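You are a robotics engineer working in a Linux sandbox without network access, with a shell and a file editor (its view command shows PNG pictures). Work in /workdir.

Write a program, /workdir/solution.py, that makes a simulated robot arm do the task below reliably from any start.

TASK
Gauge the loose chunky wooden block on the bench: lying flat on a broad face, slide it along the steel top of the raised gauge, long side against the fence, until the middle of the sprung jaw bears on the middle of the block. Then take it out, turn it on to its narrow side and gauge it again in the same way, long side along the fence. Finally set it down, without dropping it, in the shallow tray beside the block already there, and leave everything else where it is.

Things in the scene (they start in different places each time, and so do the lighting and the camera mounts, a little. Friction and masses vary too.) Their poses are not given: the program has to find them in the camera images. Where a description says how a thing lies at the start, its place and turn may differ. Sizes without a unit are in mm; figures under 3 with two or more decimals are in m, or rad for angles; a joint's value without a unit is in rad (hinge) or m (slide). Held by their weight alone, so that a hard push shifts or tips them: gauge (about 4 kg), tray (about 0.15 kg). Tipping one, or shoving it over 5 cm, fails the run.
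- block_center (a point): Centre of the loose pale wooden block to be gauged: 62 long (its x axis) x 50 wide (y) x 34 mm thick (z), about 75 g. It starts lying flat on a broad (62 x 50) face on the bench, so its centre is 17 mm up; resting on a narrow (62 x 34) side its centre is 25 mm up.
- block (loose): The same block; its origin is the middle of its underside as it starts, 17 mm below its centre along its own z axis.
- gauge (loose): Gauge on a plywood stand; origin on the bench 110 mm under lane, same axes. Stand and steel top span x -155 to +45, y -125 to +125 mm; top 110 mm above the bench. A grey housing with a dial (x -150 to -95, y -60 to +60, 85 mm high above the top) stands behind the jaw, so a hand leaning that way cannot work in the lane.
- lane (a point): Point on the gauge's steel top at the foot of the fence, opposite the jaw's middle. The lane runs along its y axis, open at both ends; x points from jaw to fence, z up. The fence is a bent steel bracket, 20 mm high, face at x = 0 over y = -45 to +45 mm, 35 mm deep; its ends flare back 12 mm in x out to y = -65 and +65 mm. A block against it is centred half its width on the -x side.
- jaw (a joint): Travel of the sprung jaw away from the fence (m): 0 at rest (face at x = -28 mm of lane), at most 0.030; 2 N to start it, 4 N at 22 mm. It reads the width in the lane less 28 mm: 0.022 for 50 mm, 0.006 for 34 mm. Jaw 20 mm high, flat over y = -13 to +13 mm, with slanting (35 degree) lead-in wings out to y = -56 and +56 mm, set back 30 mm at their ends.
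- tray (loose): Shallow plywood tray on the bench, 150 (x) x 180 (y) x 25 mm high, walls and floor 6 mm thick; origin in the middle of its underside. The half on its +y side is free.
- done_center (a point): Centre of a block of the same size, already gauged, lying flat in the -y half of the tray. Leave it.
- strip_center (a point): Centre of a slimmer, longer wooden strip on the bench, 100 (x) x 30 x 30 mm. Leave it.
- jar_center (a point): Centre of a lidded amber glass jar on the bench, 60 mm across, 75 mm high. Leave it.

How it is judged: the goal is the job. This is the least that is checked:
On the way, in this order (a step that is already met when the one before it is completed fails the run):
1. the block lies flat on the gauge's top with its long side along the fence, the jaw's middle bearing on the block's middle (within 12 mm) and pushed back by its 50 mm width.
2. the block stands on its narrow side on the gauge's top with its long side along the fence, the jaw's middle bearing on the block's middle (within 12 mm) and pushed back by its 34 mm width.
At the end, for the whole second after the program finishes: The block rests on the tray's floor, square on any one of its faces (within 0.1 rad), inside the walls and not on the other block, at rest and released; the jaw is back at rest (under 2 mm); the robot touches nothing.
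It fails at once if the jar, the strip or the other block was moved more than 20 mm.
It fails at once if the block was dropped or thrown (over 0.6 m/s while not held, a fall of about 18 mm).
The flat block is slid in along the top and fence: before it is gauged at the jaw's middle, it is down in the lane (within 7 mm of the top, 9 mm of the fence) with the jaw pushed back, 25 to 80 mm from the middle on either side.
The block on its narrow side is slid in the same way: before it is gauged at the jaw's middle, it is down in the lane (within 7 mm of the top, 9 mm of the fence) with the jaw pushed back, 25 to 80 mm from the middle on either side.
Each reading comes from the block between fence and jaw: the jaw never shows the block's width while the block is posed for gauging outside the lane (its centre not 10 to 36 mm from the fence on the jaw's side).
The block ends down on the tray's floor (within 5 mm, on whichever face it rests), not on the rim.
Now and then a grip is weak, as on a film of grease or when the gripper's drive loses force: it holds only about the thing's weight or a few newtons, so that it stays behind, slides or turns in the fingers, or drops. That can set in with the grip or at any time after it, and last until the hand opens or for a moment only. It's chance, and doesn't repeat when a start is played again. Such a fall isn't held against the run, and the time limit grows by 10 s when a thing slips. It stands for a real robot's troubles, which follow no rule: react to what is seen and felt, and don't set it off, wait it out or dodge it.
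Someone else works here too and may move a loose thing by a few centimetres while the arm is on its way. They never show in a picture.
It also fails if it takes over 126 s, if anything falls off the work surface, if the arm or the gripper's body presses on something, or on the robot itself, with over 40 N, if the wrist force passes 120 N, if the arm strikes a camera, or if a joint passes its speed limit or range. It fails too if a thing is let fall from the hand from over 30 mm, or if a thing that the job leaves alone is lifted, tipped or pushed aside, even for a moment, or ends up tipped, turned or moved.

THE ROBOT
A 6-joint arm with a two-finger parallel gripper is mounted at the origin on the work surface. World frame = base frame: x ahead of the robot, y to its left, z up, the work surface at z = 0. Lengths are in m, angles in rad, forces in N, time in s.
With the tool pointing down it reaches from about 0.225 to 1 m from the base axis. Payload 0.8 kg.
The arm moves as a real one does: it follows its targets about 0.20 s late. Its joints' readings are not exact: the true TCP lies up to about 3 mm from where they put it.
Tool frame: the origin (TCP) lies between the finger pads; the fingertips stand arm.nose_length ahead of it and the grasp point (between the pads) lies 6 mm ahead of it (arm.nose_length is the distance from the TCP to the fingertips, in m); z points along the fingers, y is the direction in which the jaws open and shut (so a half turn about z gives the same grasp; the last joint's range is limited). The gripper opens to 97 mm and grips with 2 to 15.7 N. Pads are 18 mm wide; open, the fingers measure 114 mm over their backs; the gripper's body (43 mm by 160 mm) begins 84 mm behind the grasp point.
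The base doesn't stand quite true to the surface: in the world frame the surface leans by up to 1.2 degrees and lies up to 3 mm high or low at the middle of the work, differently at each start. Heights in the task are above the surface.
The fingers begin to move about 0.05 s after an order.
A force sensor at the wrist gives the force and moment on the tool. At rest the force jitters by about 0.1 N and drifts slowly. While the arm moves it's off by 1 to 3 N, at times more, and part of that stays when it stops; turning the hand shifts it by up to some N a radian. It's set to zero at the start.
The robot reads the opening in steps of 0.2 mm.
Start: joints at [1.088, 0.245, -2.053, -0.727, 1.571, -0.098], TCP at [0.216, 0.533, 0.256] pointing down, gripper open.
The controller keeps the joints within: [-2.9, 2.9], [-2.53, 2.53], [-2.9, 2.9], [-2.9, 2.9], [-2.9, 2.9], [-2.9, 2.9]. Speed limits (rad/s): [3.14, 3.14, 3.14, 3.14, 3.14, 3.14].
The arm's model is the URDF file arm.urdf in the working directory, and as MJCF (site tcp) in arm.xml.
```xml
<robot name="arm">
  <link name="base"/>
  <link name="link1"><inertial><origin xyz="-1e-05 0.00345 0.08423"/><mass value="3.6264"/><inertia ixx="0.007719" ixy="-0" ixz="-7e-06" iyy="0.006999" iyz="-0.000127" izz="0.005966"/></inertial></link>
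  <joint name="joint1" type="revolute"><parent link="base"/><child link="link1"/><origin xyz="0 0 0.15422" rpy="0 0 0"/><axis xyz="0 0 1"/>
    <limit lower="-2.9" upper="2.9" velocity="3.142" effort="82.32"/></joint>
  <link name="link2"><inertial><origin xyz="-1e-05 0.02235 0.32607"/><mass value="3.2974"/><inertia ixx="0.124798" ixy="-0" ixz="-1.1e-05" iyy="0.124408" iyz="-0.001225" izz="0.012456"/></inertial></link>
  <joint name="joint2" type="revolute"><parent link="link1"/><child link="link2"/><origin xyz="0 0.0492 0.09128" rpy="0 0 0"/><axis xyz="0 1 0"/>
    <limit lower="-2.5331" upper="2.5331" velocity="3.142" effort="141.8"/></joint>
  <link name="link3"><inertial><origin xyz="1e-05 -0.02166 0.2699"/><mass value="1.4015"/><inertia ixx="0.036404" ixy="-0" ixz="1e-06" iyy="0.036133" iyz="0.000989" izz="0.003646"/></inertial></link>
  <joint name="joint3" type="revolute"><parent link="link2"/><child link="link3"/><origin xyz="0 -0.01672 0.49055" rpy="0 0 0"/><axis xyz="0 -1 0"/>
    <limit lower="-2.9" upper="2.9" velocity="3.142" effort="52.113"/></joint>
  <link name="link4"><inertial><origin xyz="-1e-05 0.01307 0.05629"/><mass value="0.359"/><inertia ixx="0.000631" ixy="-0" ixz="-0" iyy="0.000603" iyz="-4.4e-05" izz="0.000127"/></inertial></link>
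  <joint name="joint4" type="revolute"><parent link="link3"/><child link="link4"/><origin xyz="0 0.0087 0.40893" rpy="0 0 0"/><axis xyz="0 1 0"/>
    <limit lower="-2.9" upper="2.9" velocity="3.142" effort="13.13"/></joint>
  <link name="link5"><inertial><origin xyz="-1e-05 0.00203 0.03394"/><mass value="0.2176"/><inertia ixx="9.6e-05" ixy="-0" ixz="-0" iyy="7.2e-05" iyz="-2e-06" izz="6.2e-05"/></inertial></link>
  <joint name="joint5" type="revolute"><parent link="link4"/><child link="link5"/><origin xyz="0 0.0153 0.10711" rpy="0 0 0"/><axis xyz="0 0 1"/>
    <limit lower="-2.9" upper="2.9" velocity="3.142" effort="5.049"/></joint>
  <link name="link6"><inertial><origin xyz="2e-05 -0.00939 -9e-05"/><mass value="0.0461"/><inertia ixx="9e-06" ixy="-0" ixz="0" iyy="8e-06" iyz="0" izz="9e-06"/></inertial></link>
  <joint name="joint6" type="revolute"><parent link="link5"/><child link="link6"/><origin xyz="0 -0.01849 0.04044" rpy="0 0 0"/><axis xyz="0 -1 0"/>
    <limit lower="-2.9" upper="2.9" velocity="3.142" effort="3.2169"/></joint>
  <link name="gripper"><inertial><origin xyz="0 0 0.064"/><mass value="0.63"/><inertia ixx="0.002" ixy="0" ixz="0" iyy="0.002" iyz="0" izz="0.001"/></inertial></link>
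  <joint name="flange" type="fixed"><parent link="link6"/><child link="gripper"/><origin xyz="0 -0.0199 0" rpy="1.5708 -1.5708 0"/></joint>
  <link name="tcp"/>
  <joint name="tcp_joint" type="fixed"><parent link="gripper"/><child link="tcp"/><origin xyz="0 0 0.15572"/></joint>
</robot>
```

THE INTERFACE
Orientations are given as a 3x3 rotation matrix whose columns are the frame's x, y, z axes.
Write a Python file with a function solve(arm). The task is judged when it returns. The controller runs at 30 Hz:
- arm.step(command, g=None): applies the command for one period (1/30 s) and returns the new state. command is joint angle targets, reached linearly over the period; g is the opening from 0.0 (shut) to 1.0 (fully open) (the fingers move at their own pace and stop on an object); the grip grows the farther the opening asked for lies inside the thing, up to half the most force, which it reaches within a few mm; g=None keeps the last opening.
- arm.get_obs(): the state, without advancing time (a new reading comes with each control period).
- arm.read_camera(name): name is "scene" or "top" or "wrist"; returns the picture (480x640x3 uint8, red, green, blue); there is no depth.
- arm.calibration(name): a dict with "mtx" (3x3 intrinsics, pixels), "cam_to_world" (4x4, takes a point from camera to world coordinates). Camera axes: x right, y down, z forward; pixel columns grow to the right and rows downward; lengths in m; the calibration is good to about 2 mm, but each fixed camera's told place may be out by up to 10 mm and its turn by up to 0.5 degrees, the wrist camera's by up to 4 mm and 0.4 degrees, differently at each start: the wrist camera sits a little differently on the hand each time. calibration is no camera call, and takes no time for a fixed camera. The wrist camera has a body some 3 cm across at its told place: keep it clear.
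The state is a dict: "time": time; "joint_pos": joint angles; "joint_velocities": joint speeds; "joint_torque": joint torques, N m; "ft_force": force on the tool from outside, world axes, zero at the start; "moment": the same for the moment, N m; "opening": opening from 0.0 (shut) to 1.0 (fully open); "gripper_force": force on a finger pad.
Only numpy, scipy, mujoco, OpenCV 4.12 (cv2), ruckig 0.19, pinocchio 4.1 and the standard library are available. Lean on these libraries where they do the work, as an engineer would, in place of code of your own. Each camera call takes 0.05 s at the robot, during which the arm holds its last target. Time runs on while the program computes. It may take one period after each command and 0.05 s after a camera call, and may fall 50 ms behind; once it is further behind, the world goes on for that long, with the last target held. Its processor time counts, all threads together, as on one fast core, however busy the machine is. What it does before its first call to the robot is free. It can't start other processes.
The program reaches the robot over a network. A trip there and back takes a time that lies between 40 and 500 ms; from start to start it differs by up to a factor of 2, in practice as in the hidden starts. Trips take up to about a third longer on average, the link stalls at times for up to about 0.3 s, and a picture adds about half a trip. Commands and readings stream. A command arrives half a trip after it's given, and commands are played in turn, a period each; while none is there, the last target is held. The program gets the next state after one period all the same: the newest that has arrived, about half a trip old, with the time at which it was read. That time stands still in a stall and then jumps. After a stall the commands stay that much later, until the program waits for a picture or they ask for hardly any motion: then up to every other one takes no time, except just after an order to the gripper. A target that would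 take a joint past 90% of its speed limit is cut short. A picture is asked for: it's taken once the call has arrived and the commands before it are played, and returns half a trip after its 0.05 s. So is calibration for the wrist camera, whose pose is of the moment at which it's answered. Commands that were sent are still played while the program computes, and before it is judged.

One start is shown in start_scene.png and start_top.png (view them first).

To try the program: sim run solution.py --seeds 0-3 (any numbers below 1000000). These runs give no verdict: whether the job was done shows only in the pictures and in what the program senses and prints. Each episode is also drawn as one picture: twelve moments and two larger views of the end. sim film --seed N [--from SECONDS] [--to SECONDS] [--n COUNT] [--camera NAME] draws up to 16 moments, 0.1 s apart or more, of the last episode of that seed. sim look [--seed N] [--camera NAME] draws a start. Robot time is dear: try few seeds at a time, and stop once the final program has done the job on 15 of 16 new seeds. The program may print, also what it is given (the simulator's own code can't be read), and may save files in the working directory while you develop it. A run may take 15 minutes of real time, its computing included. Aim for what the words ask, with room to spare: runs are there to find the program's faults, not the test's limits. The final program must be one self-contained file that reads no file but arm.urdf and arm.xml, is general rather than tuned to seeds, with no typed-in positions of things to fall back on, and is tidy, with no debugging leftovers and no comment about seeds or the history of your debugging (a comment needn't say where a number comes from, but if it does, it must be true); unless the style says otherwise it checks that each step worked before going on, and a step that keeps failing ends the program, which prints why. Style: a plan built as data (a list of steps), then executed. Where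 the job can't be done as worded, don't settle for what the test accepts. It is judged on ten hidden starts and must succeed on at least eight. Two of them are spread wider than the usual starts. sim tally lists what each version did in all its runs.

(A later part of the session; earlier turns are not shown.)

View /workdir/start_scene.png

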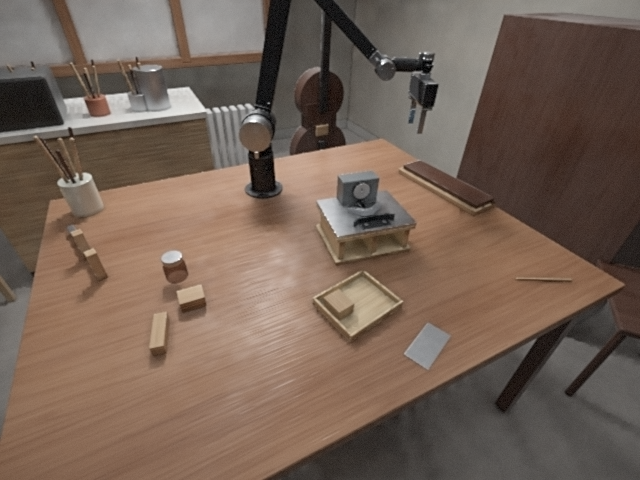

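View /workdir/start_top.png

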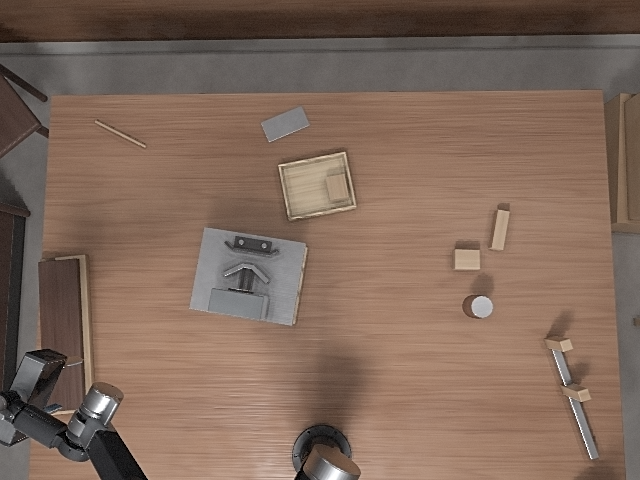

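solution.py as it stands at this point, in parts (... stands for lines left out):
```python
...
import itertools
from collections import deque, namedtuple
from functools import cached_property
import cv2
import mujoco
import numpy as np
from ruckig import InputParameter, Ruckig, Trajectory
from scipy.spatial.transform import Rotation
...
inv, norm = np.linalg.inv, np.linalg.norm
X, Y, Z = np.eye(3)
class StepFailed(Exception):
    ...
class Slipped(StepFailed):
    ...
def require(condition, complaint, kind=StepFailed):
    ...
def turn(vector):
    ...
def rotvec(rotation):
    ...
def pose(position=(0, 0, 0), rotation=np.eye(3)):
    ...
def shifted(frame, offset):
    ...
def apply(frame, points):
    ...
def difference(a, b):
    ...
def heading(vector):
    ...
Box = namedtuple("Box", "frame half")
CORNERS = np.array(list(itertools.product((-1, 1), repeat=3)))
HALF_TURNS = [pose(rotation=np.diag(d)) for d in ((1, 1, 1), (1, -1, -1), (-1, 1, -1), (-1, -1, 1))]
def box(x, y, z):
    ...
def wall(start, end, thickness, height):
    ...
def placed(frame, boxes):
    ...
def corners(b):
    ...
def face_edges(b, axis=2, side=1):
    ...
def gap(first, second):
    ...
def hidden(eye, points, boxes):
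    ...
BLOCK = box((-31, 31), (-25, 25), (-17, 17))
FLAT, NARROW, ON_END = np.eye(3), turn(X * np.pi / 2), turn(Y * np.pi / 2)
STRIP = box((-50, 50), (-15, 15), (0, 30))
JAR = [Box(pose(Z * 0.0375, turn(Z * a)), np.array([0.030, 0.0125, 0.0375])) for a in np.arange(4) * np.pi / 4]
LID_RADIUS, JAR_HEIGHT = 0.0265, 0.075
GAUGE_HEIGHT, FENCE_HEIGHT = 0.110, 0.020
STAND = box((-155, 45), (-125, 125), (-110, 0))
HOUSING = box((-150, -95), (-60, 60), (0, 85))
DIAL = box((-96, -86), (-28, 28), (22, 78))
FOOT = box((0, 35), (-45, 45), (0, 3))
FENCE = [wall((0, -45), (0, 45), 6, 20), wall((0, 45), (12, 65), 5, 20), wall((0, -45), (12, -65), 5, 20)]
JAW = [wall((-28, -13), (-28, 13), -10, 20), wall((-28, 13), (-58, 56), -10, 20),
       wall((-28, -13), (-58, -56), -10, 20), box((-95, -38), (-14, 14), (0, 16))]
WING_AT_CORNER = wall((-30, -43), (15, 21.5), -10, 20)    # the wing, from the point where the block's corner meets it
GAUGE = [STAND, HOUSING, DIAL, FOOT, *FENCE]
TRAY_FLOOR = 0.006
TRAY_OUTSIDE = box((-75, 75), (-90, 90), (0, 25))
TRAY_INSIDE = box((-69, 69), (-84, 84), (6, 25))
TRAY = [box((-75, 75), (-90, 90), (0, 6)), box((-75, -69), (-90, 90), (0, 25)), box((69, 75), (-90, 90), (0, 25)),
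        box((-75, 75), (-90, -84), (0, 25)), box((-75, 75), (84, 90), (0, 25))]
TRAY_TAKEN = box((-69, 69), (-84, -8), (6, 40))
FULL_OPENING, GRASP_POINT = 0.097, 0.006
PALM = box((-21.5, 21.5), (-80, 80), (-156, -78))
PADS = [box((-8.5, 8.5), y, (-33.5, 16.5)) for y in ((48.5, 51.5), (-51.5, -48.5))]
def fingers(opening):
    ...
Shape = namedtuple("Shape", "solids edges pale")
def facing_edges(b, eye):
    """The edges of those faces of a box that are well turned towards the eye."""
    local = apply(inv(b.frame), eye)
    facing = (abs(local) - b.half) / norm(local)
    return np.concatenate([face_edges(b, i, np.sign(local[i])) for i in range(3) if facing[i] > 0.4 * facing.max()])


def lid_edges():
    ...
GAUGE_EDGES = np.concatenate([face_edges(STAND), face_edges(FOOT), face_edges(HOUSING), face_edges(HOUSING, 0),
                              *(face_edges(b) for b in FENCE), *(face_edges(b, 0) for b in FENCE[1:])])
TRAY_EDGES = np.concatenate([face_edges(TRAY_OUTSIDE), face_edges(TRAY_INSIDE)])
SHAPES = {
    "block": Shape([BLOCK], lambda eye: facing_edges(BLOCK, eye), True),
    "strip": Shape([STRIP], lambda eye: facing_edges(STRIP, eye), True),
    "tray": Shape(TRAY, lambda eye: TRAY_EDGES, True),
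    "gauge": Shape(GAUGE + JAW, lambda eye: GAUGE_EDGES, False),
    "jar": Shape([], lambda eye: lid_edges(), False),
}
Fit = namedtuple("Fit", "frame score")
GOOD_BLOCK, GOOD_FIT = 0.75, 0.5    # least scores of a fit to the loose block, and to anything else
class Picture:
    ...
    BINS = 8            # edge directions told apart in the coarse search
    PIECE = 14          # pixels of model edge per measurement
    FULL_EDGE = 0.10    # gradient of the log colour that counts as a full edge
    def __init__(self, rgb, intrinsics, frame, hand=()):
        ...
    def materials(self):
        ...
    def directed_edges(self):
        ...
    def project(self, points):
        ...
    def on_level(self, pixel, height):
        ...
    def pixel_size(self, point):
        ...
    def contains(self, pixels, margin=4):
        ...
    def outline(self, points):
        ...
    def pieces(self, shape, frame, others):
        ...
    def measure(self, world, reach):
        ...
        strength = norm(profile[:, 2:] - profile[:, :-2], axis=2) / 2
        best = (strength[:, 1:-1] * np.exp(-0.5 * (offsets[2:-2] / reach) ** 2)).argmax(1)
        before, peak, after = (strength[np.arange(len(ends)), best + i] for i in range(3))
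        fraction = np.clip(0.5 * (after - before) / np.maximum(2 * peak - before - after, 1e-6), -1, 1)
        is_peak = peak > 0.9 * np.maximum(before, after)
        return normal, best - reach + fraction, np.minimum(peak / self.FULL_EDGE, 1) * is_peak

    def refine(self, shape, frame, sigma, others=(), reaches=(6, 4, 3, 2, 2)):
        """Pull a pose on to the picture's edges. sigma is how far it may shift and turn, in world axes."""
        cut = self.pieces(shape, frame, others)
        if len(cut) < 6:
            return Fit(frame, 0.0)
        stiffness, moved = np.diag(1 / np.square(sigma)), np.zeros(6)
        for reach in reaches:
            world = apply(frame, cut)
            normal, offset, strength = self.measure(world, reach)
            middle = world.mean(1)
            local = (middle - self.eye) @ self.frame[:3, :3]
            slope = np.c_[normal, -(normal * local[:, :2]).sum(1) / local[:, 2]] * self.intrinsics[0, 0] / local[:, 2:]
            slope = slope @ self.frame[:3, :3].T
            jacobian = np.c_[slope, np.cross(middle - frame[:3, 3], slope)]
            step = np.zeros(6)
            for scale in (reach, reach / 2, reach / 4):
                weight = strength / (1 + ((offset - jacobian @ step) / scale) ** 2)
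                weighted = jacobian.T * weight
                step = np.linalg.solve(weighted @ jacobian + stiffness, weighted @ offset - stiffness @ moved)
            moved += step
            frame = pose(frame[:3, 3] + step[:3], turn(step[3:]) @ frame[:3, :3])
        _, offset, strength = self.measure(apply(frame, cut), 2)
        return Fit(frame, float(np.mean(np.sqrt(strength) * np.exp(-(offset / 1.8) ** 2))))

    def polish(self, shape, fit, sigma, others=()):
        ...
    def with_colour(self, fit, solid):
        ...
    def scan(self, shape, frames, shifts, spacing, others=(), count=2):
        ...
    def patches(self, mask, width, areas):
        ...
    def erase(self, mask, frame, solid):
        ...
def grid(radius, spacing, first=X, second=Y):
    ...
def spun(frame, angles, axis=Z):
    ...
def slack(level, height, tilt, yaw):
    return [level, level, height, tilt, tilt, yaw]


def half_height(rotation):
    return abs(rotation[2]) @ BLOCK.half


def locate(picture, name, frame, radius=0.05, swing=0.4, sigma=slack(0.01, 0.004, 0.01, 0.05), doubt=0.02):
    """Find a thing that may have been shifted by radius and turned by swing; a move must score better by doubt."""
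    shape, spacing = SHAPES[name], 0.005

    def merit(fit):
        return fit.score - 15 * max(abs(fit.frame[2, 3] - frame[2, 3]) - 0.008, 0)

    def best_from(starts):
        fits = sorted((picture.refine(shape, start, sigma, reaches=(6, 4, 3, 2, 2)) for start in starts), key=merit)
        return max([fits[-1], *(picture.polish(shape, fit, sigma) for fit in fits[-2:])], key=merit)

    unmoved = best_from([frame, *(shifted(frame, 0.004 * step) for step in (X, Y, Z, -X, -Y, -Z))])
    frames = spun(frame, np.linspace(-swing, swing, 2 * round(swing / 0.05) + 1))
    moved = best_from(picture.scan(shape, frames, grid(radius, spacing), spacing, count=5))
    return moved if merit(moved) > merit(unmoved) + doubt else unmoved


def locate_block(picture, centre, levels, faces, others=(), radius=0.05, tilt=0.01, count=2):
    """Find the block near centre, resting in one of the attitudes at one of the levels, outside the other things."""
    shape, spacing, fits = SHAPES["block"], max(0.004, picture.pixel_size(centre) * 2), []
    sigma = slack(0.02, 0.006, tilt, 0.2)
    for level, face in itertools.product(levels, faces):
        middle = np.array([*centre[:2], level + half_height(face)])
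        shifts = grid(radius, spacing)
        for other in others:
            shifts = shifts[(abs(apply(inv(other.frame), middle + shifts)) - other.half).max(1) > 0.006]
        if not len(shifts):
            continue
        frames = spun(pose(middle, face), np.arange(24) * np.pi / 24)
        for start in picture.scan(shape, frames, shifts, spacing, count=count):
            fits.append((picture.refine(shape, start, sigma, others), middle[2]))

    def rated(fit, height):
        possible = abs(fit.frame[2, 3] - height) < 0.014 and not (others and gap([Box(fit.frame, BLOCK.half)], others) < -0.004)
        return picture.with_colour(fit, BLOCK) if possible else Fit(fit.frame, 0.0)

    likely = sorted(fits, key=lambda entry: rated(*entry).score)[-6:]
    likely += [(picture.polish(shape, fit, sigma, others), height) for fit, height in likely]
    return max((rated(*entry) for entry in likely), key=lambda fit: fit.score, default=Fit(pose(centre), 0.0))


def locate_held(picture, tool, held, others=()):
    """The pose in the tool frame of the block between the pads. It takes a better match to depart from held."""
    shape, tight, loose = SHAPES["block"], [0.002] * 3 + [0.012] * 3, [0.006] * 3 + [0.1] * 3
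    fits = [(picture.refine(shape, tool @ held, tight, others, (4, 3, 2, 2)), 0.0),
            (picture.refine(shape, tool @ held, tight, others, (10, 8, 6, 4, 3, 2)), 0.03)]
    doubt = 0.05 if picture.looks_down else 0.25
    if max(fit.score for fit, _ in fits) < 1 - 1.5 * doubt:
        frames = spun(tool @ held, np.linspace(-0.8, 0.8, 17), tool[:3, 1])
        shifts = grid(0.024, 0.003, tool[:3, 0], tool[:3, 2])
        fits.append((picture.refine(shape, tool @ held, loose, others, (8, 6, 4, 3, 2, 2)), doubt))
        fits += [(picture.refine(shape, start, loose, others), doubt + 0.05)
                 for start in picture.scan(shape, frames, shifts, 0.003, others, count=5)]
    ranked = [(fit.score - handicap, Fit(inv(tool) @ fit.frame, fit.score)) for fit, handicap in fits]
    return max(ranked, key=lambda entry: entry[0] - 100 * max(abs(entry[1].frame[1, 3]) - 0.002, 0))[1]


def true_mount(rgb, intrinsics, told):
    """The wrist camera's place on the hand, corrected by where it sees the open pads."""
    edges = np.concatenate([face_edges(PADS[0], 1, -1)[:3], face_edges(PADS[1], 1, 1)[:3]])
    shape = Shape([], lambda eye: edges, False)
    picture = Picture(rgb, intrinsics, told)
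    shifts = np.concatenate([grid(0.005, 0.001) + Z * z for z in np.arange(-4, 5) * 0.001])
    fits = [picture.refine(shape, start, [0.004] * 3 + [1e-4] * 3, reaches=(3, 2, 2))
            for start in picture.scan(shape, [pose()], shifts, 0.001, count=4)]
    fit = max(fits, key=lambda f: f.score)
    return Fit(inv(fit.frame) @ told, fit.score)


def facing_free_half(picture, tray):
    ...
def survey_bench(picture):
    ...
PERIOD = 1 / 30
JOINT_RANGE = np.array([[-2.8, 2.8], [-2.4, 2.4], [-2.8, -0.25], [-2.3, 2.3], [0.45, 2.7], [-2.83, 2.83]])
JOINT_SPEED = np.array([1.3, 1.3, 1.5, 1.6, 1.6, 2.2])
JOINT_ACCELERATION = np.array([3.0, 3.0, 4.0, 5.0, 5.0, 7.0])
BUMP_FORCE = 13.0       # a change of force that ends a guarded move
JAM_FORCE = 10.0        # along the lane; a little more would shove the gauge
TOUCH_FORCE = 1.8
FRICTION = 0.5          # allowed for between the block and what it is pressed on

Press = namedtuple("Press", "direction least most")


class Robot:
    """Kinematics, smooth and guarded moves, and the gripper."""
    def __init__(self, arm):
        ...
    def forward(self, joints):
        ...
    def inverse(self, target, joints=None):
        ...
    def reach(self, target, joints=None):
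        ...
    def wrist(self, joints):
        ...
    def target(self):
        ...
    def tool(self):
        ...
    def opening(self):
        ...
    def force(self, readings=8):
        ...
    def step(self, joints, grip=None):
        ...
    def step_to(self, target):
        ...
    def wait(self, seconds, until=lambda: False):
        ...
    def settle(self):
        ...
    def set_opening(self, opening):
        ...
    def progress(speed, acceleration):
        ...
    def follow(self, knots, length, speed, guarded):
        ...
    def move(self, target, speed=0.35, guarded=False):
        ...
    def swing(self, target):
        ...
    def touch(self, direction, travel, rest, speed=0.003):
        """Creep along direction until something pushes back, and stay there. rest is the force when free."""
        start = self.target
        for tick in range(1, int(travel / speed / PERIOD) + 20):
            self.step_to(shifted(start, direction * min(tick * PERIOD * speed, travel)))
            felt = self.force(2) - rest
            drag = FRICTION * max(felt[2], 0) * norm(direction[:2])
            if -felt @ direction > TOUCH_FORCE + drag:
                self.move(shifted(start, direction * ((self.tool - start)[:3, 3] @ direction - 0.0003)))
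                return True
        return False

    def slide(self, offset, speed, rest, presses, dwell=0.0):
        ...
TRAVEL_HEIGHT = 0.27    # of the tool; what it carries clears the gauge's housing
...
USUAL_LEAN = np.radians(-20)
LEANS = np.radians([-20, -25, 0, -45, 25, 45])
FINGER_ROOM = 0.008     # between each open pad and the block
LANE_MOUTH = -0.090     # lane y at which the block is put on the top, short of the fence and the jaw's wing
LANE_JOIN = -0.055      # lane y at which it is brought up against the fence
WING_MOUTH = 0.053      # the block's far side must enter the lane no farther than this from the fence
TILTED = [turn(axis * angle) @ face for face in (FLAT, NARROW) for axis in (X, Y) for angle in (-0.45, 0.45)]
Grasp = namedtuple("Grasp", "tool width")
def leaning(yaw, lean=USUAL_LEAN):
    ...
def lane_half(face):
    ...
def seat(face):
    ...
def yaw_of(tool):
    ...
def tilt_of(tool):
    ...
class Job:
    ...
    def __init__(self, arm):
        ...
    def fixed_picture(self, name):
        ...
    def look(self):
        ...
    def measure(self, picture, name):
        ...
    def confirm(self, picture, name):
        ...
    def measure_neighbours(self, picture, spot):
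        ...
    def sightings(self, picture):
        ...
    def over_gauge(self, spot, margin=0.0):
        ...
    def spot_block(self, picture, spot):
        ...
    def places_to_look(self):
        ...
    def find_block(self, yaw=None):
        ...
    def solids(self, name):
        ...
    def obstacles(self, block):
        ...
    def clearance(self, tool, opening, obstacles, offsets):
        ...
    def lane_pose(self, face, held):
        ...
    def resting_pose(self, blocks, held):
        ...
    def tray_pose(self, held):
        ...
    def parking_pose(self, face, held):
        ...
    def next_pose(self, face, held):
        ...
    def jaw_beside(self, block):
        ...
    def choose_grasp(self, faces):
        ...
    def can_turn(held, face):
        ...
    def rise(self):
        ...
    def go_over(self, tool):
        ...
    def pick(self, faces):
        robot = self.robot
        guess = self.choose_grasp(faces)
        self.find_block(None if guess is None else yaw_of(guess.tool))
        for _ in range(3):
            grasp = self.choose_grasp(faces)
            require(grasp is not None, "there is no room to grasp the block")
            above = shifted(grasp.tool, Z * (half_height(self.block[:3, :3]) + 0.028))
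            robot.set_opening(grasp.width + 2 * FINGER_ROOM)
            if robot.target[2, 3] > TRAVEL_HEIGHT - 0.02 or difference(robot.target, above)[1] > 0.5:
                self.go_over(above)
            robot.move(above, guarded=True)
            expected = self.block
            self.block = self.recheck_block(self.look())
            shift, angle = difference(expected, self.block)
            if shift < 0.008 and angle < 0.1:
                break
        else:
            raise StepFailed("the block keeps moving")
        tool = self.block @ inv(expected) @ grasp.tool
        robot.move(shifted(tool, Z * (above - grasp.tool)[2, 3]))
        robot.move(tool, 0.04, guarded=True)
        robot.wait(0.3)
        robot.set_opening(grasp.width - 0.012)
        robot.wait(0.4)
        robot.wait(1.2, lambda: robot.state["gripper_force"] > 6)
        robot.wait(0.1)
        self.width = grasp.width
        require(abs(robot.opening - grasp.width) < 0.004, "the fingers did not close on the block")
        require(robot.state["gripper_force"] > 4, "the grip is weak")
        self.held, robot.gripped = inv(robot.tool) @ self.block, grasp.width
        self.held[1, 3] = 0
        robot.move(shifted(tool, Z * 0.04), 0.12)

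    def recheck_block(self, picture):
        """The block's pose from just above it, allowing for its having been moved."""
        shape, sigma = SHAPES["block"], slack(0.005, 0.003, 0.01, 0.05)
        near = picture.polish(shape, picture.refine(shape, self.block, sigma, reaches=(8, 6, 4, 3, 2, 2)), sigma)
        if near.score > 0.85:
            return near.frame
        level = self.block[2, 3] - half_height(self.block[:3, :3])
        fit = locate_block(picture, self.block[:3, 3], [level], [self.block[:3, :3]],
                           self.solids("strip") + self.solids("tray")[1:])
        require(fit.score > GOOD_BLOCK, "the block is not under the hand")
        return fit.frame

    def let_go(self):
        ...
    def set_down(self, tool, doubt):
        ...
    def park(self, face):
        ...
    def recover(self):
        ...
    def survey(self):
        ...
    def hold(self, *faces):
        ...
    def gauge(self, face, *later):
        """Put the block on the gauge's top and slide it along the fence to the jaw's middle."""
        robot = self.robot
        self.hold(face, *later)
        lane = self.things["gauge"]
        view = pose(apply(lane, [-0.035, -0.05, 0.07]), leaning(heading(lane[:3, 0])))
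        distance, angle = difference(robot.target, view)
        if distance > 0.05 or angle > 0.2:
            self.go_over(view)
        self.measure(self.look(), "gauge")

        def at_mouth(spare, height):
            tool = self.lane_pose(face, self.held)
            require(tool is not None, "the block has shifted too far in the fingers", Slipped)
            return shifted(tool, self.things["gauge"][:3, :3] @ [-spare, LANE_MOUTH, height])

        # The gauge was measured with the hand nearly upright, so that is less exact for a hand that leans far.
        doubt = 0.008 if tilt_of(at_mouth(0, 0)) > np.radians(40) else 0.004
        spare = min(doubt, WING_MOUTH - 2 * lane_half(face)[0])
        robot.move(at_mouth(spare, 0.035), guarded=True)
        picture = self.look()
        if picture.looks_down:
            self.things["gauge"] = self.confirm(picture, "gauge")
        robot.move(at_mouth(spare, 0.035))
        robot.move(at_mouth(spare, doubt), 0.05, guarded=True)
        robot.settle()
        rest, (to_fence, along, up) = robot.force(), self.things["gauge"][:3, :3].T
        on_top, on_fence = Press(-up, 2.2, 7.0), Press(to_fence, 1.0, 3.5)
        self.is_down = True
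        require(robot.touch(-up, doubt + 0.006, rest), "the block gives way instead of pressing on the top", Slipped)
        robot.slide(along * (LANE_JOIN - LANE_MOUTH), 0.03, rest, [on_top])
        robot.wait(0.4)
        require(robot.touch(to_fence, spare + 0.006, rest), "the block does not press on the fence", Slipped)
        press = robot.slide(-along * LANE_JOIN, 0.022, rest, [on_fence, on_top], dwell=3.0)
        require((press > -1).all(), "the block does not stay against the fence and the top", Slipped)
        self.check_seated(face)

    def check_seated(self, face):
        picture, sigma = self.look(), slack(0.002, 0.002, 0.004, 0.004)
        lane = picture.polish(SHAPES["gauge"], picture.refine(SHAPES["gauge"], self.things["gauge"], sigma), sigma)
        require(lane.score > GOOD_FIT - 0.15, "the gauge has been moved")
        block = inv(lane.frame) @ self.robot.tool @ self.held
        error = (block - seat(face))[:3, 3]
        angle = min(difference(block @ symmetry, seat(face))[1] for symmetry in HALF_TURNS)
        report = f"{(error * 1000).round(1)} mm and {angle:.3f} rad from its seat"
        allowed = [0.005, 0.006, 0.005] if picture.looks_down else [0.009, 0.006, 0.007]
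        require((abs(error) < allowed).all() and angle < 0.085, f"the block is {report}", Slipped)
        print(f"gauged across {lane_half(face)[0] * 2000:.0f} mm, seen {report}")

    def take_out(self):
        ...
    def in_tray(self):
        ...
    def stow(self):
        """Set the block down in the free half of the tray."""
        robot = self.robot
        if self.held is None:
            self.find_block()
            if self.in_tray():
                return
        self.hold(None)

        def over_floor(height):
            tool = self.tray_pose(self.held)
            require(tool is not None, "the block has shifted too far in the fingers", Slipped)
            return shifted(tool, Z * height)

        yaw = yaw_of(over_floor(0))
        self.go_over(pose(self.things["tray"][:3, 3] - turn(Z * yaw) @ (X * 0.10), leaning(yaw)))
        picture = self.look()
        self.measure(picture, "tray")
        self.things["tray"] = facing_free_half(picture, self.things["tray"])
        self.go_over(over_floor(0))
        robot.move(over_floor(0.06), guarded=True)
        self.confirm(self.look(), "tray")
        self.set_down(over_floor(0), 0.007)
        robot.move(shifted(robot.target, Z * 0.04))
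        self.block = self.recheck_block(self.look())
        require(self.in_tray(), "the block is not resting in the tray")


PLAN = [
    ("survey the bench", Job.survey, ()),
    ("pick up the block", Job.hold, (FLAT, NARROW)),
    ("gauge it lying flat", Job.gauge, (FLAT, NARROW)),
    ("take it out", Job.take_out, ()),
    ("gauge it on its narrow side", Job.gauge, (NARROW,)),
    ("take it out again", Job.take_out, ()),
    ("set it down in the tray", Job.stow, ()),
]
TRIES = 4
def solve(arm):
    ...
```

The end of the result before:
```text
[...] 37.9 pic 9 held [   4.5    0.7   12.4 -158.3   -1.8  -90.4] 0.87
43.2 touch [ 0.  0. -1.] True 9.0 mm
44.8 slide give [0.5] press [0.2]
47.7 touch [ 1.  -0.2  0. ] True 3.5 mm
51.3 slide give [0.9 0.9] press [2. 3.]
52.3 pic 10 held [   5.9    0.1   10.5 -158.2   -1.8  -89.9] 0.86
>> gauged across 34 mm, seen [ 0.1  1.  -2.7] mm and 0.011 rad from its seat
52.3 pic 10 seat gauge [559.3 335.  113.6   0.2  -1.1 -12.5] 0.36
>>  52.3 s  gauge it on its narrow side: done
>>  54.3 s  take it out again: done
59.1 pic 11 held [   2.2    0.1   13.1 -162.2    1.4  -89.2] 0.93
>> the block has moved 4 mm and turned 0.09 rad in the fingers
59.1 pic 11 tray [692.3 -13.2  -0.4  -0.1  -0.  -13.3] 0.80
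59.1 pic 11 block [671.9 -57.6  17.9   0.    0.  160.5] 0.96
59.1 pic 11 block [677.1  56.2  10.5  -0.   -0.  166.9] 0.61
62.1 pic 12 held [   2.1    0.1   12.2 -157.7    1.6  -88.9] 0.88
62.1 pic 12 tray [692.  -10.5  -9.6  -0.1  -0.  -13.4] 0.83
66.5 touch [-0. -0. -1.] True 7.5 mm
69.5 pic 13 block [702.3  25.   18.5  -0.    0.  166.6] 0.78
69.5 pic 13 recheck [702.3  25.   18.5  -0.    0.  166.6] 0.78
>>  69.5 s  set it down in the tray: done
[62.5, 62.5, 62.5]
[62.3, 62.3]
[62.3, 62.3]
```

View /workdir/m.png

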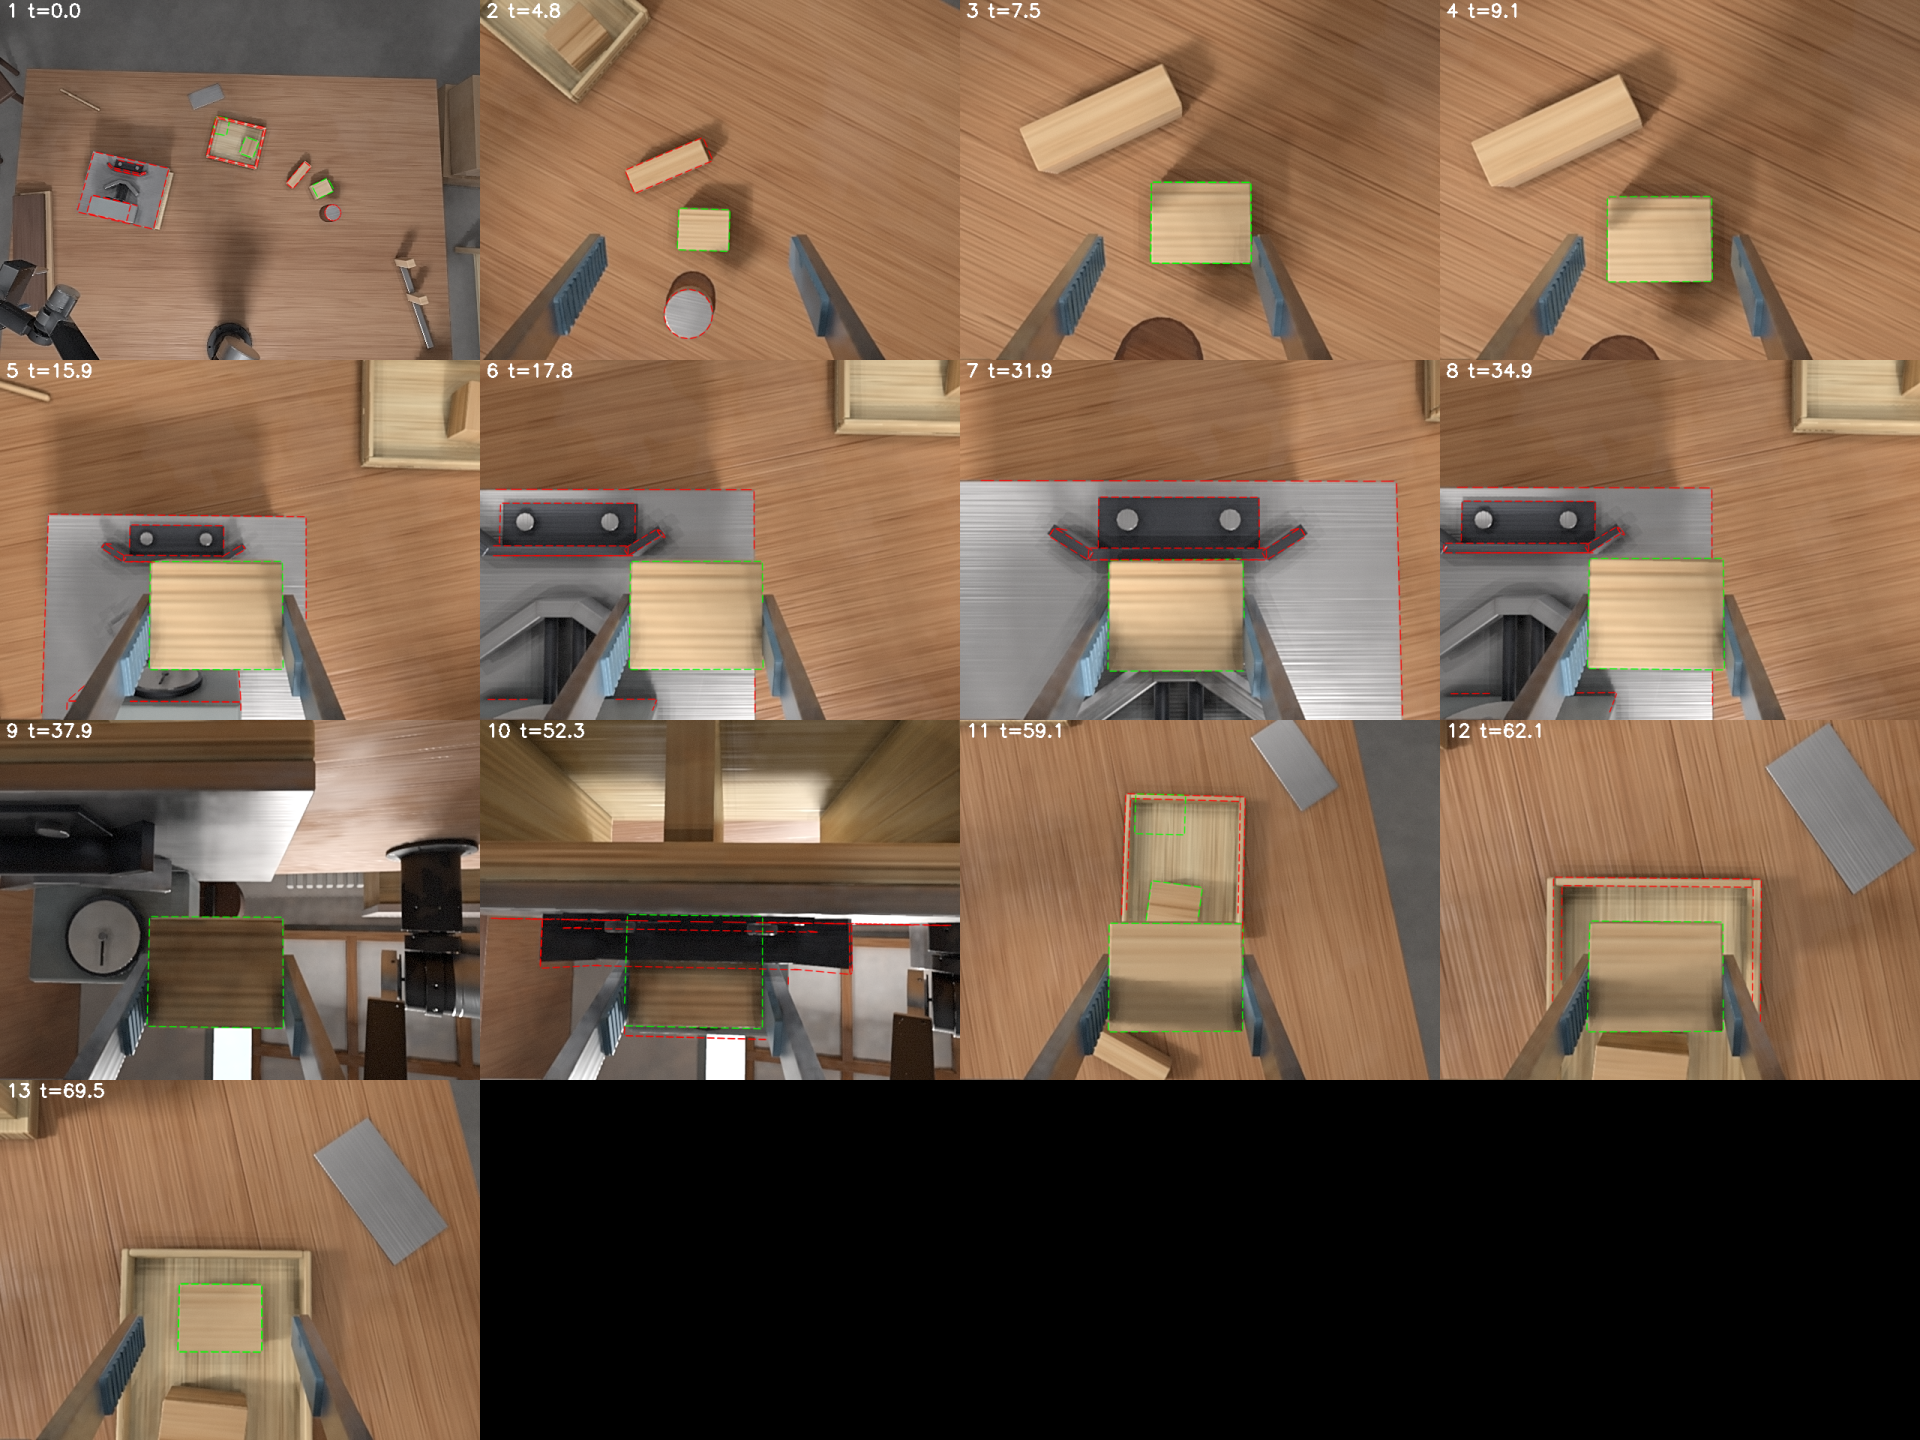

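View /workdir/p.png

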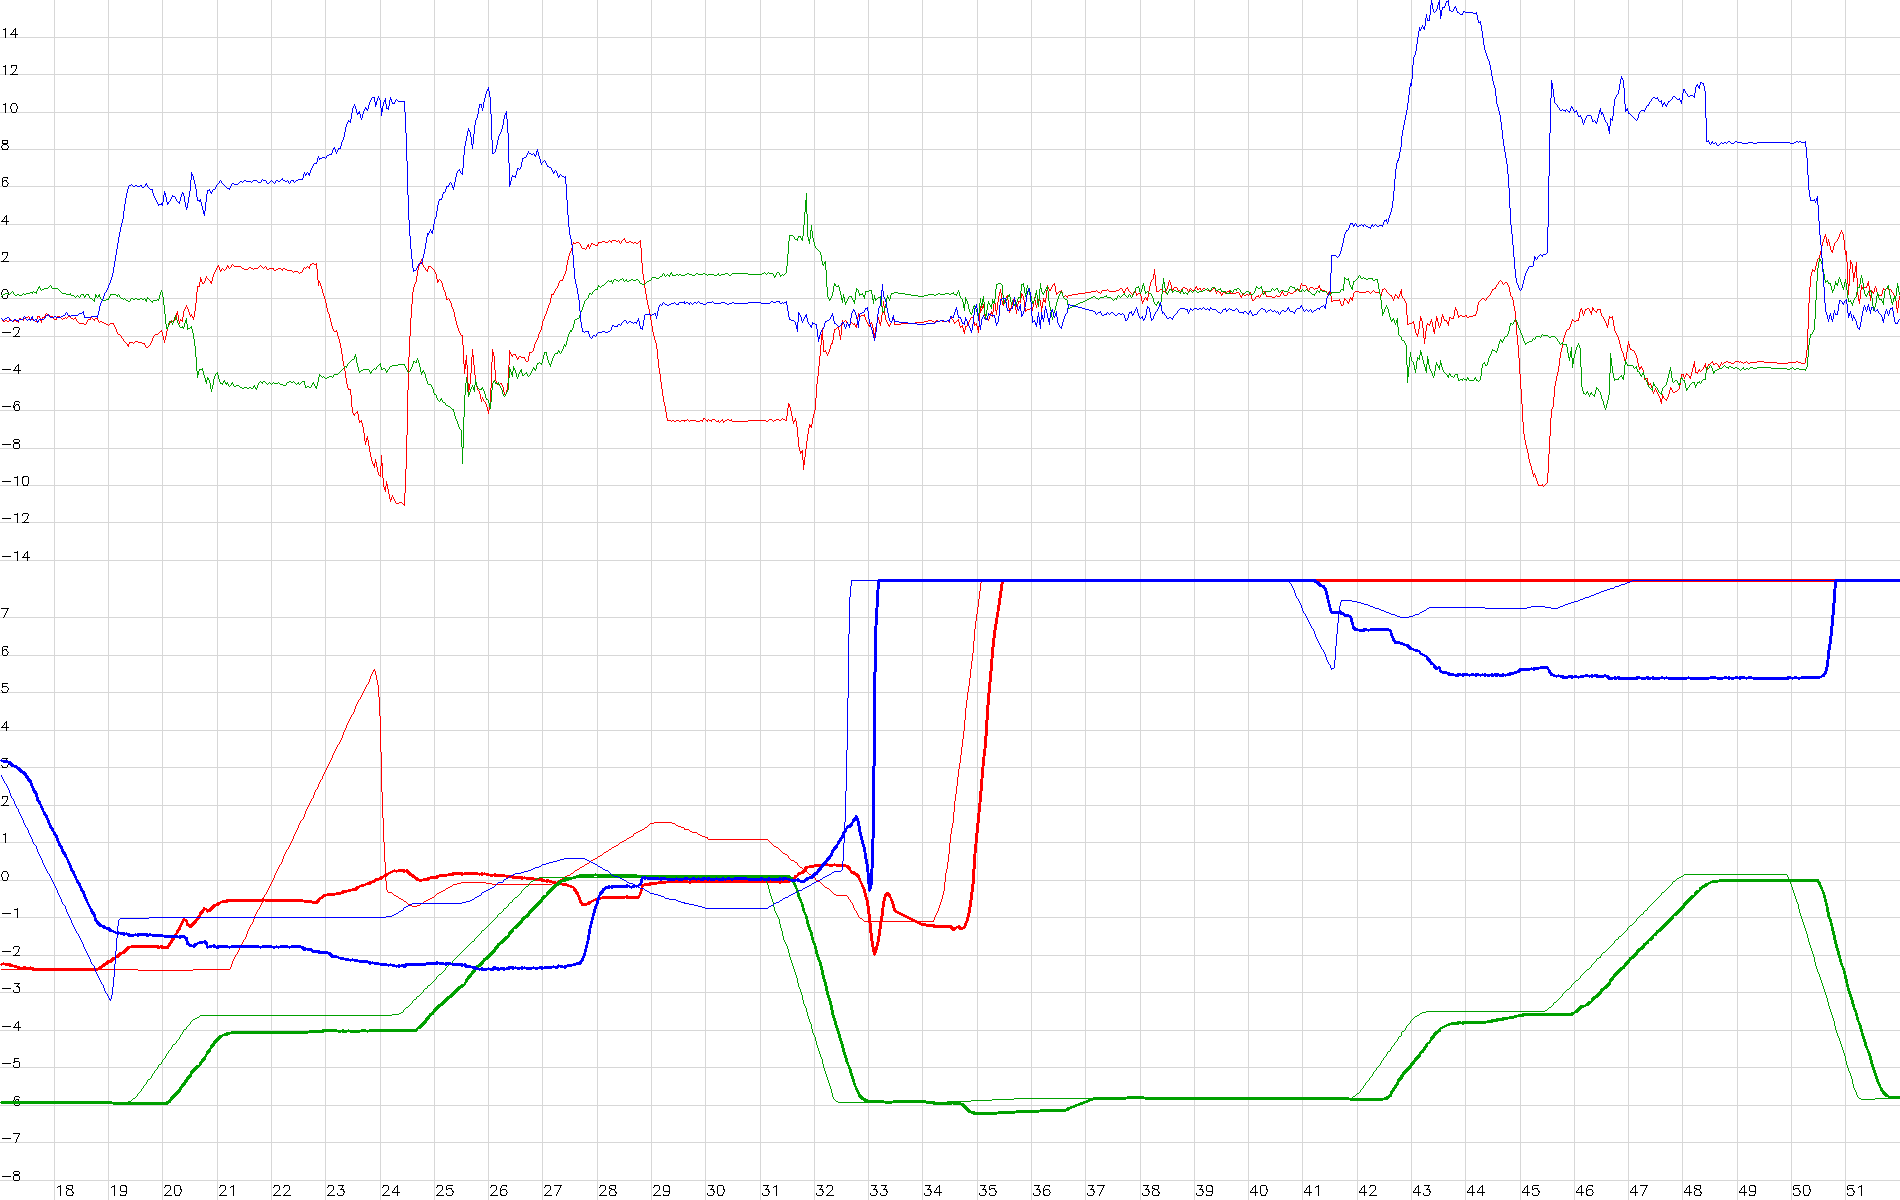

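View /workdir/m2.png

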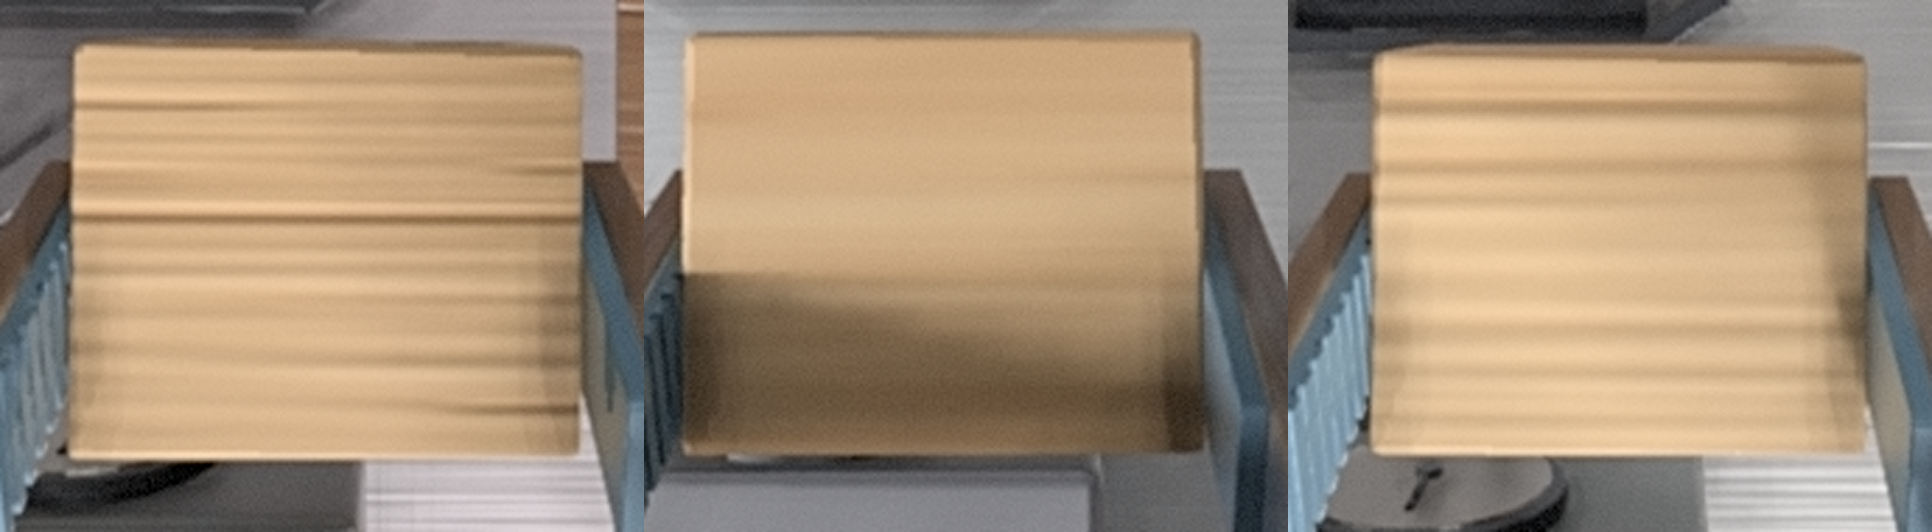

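```bash
cd /workdir; python - <<'E'
exec(open('ed.py').read())
rep('''reaches=(6, 4, 3, 2, 2)):
        """Pull a pose on to the picture's edges. sigma is how far it may shift and turn, in world axes."""''','''reaches=(6, 4, 3, 2, 2), axes=np.eye(3)):
        """Pull a pose on to the picture's edges. sigma is how far it may shift along and turn about the axes."""''')
rep("        stiffness, moved = np.diag(1 / np.square(sigma)), np.zeros(6)\n","        axes = np.kron(np.eye(2), axes)\n        stiffness, moved = axes / np.square(sigma) @ axes.T, np.zeros(6)\n")
cut("def locate_held(","def true_mount",'''def locate_held(picture, tool, held, others=()):
    """The pose in the tool frame of the block between the pads. It takes a clearly better match to turn it."""
    shape, expected = SHAPES["block"], tool @ held
    steady = [0.002, 0.001, 0.001, 0.002, 0.002, 0.002]
    pivoting = [0.006, 0.001, 0.006, 0.005, 0.1, 0.005]

    def fit_from(start, sigma, reaches):
        return picture.refine(shape, start, sigma, others, reaches, tool[:3, :3])

    best = max((fit_from(expected, steady, reaches) for reaches in ((3, 2, 2), (8, 6, 4, 3, 2))), key=lambda f: f.score)
    doubt = 0.08 if picture.looks_down else 0.25
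    if best.score < 1 - doubt:
        frames = spun(expected, np.linspace(-0.8, 0.8, 17), tool[:3, 1])
        starts = picture.scan(shape, frames, grid(0.024, 0.003, tool[:3, 0], tool[:3, 2]), 0.003, others, count=6)
        fits = [fit_from(start, pivoting, (6, 4, 3, 2, 2)) for start in [expected, *starts]]
        fits = [f for f in fits if abs(apply(inv(tool), f.frame[:3, 3])[1]) < 0.003 and f.score > best.score + doubt]
        best = max(fits, key=lambda f: f.score, default=best)
    return Fit(inv(tool) @ best.frame, best.score)


''')
cut("def locate(picture","def locate_block",'''def relocate(picture, name, frame, sigma, starts=None):
    """The best fit of a thing that is within a few millimetres of frame, or else of one of the starts."""
    shape = SHAPES[name]
    starts = starts or [frame, *(shifted(frame, 0.004 * step) for step in (X, Y, Z, -X, -Y, -Z))]

    def at_height(fit):
        return Fit(fit.frame, fit.score - 15 * max(abs(fit.frame[2, 3] - frame[2, 3]) - 0.008, 0))

    fits = sorted((picture.refine(shape, start, sigma) for start in starts), key=lambda fit: at_height(fit).score)
    return max(map(at_height, [fits[-1], *(picture.polish(shape, fit, sigma) for fit in fits[-2:])]),
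               key=lambda fit: fit.score)


def locate(picture, name, frame, radius=0.05, swing=0.4, sigma=slack(0.01, 0.004, 0.01, 0.05), doubt=0.02):
    """Find a thing that may have been shifted by radius and turned by swing; a move must score better by doubt."""
    frames = spun(frame, np.linspace(-swing, swing, 2 * round(swing / 0.05) + 1))
    starts = picture.scan(SHAPES[name], frames, grid(radius, 0.005), 0.005, count=5)
    unmoved, moved = relocate(picture, name, frame, sigma), relocate(picture, name, frame, sigma, starts)
    return moved if moved.score > unmoved.score + doubt else unmoved


''')
cut("        picture, sigma = self.look(), slack(0.002","        require(lane.score",'''        picture = self.look()
        lane = relocate(picture, "gauge", self.things["gauge"], slack(0.002, 0.002, 0.004, 0.004))
''')
rep("[0.005, 0.006, 0.005] if picture.looks_down else [0.009, 0.006, 0.007]","[0.005, 0.006, 0.006] if picture.looks_down else [0.015, 0.007, 0.008]")
rep("        allowed = [0.005","        # A level view hardly shows the distance from the fence, which has been felt.\n        allowed = [0.005")
cut('''        lane = self.things["gauge"]
        view = pose(''',"        def at_mouth",'''        lane = self.things["gauge"]
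        view = pose(apply(lane, [-0.035, 0, 0]), leaning(heading(lane[:3, 0])))
        distance, angle = difference(robot.target, shifted(view, lane[:3, :3] @ [0, LANE_MOUTH, 0.07]))
        if distance < 0.02 and angle < 0.2:     # the block has just been taken out
            self.things["gauge"] = self.confirm(self.look(), "gauge")
        else:
            self.go_over(view)
            self.measure(self.look(), "gauge")

''')
rep("drag = FRICTION * max(felt[2], 0) * norm(direction[:2])","drag = np.clip(FRICTION * felt[2], 0, 3) * norm(direction[:2])")
rep("FRICTION = 0.5 ","FRICTION = 0.4 ")
rep("(X * 0.10), leaning","(X * 0.125), leaning")
rep("def recheck_block(self, picture):","def recheck_block(self, picture, good=0.85):")
rep("if near.score > 0.85:","if near.score > good:")
rep("""self.block = self.recheck_block(self.look())
        require(self.in_tray()""","""self.block = self.recheck_block(self.look(), GOOD_FIT + 0.1)
        require(self.in_tray()""")
save()
E
cat > t7.py <<'E'
import sys
src=open('solution.py').read().replace('facing[i] > 0.4 * facing.max()',sys.argv[1]);exec(src);exec(open('viz.py').read())
import pickle,time,glob
for f in sorted(glob.glob('d/run_*')):
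    L=pickle.load(open(f,'rb'));B=None;H=None;out=[]
    g=[s for s in L['steps'] if s[2]['gripper_force']>7][0]
    R=Robot.__new__(Robot);R.model=mujoco.MjModel.from_xml_path('arm.xml');R.data=mujoco.MjData(R.model)
    k=0
    for n,name,F,sc in L['fits']:
        rgb,K,C,hand,t=L['pics'][n];P=Picture(rgb,K,C,[Box(*b) for b in hand])
        if name=='gauge':G=F
        if name=='block' and len(P.hand)==2 and t<g[2]['time']: B=F;PB=P
        if name=='block' and len(P.hand)==3 and norm(P.hand[2].frame-F)<1e-3:
            if H is None:
                r=PB.polish(SHAPES['block'],PB.refine(SHAPES['block'],B,slack(0.005, 0.003, 0.01, 0.05)),slack(0.005, 0.003, 0.01, 0.05))
                H=H0=inv(R.forward(g[2]['joint_pos']))@r.frame;H[1,3]=0;out.append('%.2f|'%r.score)
            P.hand=P.hand[:2];tool=P.hand[0].frame.copy();tool[:3,3]=(P.hand[0].frame[:3,3]+P.hand[1].frame[:3,3])/2+tool[:3,2]*.0305
            r=locate_held(P,tool,H,placed(G,GAUGE[2:]));H=r.frame;k+=1
            out.append('(%.1f %.1f %.0fd %.2f)'%(*(H-H0)[[0,2],3]*1000,np.degrees(difference(H,H0)[1]),r.score))
            if k==8 or any(x[0]==n+1 and x[1]=='block' and len(L['pics'][n+1][3])==2 for x in L['fits']):break
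    print(f[6:12],*out)
E
python t7.py 'facing[i] > 0.4 * facing.max()'; python t7.py 'facing[i] > 0.03'
```

```text
073128 0.94| (0.3 0.0 0d 0.90) (0.1 0.8 0d 0.88)
073582 0.92| (-1.1 0.9 0d 0.83) (-1.0 0.9 0d 0.86)
073876 0.95| (-1.5 -0.3 0d 0.79) (-1.4 -0.3 0d 0.78)
156944 0.94| (-0.9 0.9 0d 0.77) (-1.0 1.2 0d 0.85) (-0.7 0.4 0d 0.78) (-1.2 1.2 0d 0.77) (-2.9 1.6 0d 0.84)
163890 0.92| (0.1 0.1 0d 0.80) (-0.2 1.2 0d 0.86)
249886 0.96| (-1.6 -0.3 0d 0.75) (-1.6 -0.6 0d 0.85) (-1.2 -1.0 0d 0.83) (-2.4 0.3 0d 0.91) (-1.6 -0.7 0d 0.71) (-2.4 0.1 0d 0.91) (-1.3 0.8 0d 0.78)
256672 0.99| (0.3 0.2 0d 0.92) (0.3 0.6 0d 0.89) (0.4 -0.9 0d 0.95) (0.6 -1.2 0d 0.79) (-1.5 -0.8 0d 0.68)
369177 0.95| (0.1 0.4 0d 0.93) (-0.1 1.1 0d 0.89) (0.3 -0.1 0d 0.89) (-0.1 0.0 0d 0.89) (0.6 -0.2 0d 0.89) (-2.3 1.8 2d 0.99) (-1.5 -0.5 2d 0.90) (-1.5 -0.6 2d 0.84)
388309 0.92| (-1.1 1.0 0d 0.87) (-1.0 1.0 0d 0.86) (0.4 -1.2 0d 0.81) (1.3 -1.4 0d 0.87) (1.5 -0.7 0d 0.72) (2.2 -0.9 0d 0.62) (-1.5 0.0 0d 0.81) (-0.4 -0.9 0d 0.84)
470608
073128 0.94| (0.3 0.0 0d 0.90) (0.1 0.8 0d 0.88)
073582 0.92| (-1.1 0.9 0d 0.83) (-1.0 0.9 0d 0.86)
073876 0.95| (-1.5 -0.3 0d 0.79) (-1.4 -0.3 0d 0.78)
156944 0.94| (-0.9 0.9 0d 0.77) (-1.0 1.2 0d 0.85) (-0.7 0.4 0d 0.78) (-1.2 1.2 0d 0.77) (-2.9 1.6 0d 0.84)
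163890 0.92| (0.1 0.1 0d 0.80) (0.1 1.5 2d 0.94)
249886 0.96| (-1.6 -0.3 0d 0.75) (-1.6 -0.6 0d 0.85) (-1.2 -1.0 0d 0.83) (-2.4 0.3 0d 0.91) (-1.6 -0.7 0d 0.71) (-2.4 0.1 0d 0.91) (-1.3 0.8 0d 0.78)
256672 0.99| (0.3 0.2 0d 0.92) (0.3 0.6 0d 0.89) (0.4 -0.9 0d 0.95) (0.6 -1.2 0d 0.79) (-1.5 -0.8 0d 0.68)
369177 0.95| (0.1 0.4 0d 0.93) (-0.1 1.1 0d 0.89) (0.3 -0.1 0d 0.89) (-0.1 0.0 0d 0.89) (0.6 -0.2 0d 0.89) (-3.5 2.4 3d 0.98) (-1.3 -0.3 5d 0.94) (-2.2 0.5 4d 0.90)
388309 0.92| (-1.1 1.0 0d 0.87) (-1.0 1.0 0d 0.86) (0.4 -2.0 2d 0.90) (1.0 -1.5 2d 0.83) (1.6 -1.2 2d 0.83) (2.1 -1.3 2d 0.65) (-0.6 -1.2 2d 0.86) (-0.7 -1.2 2d 0.86)
470608
```

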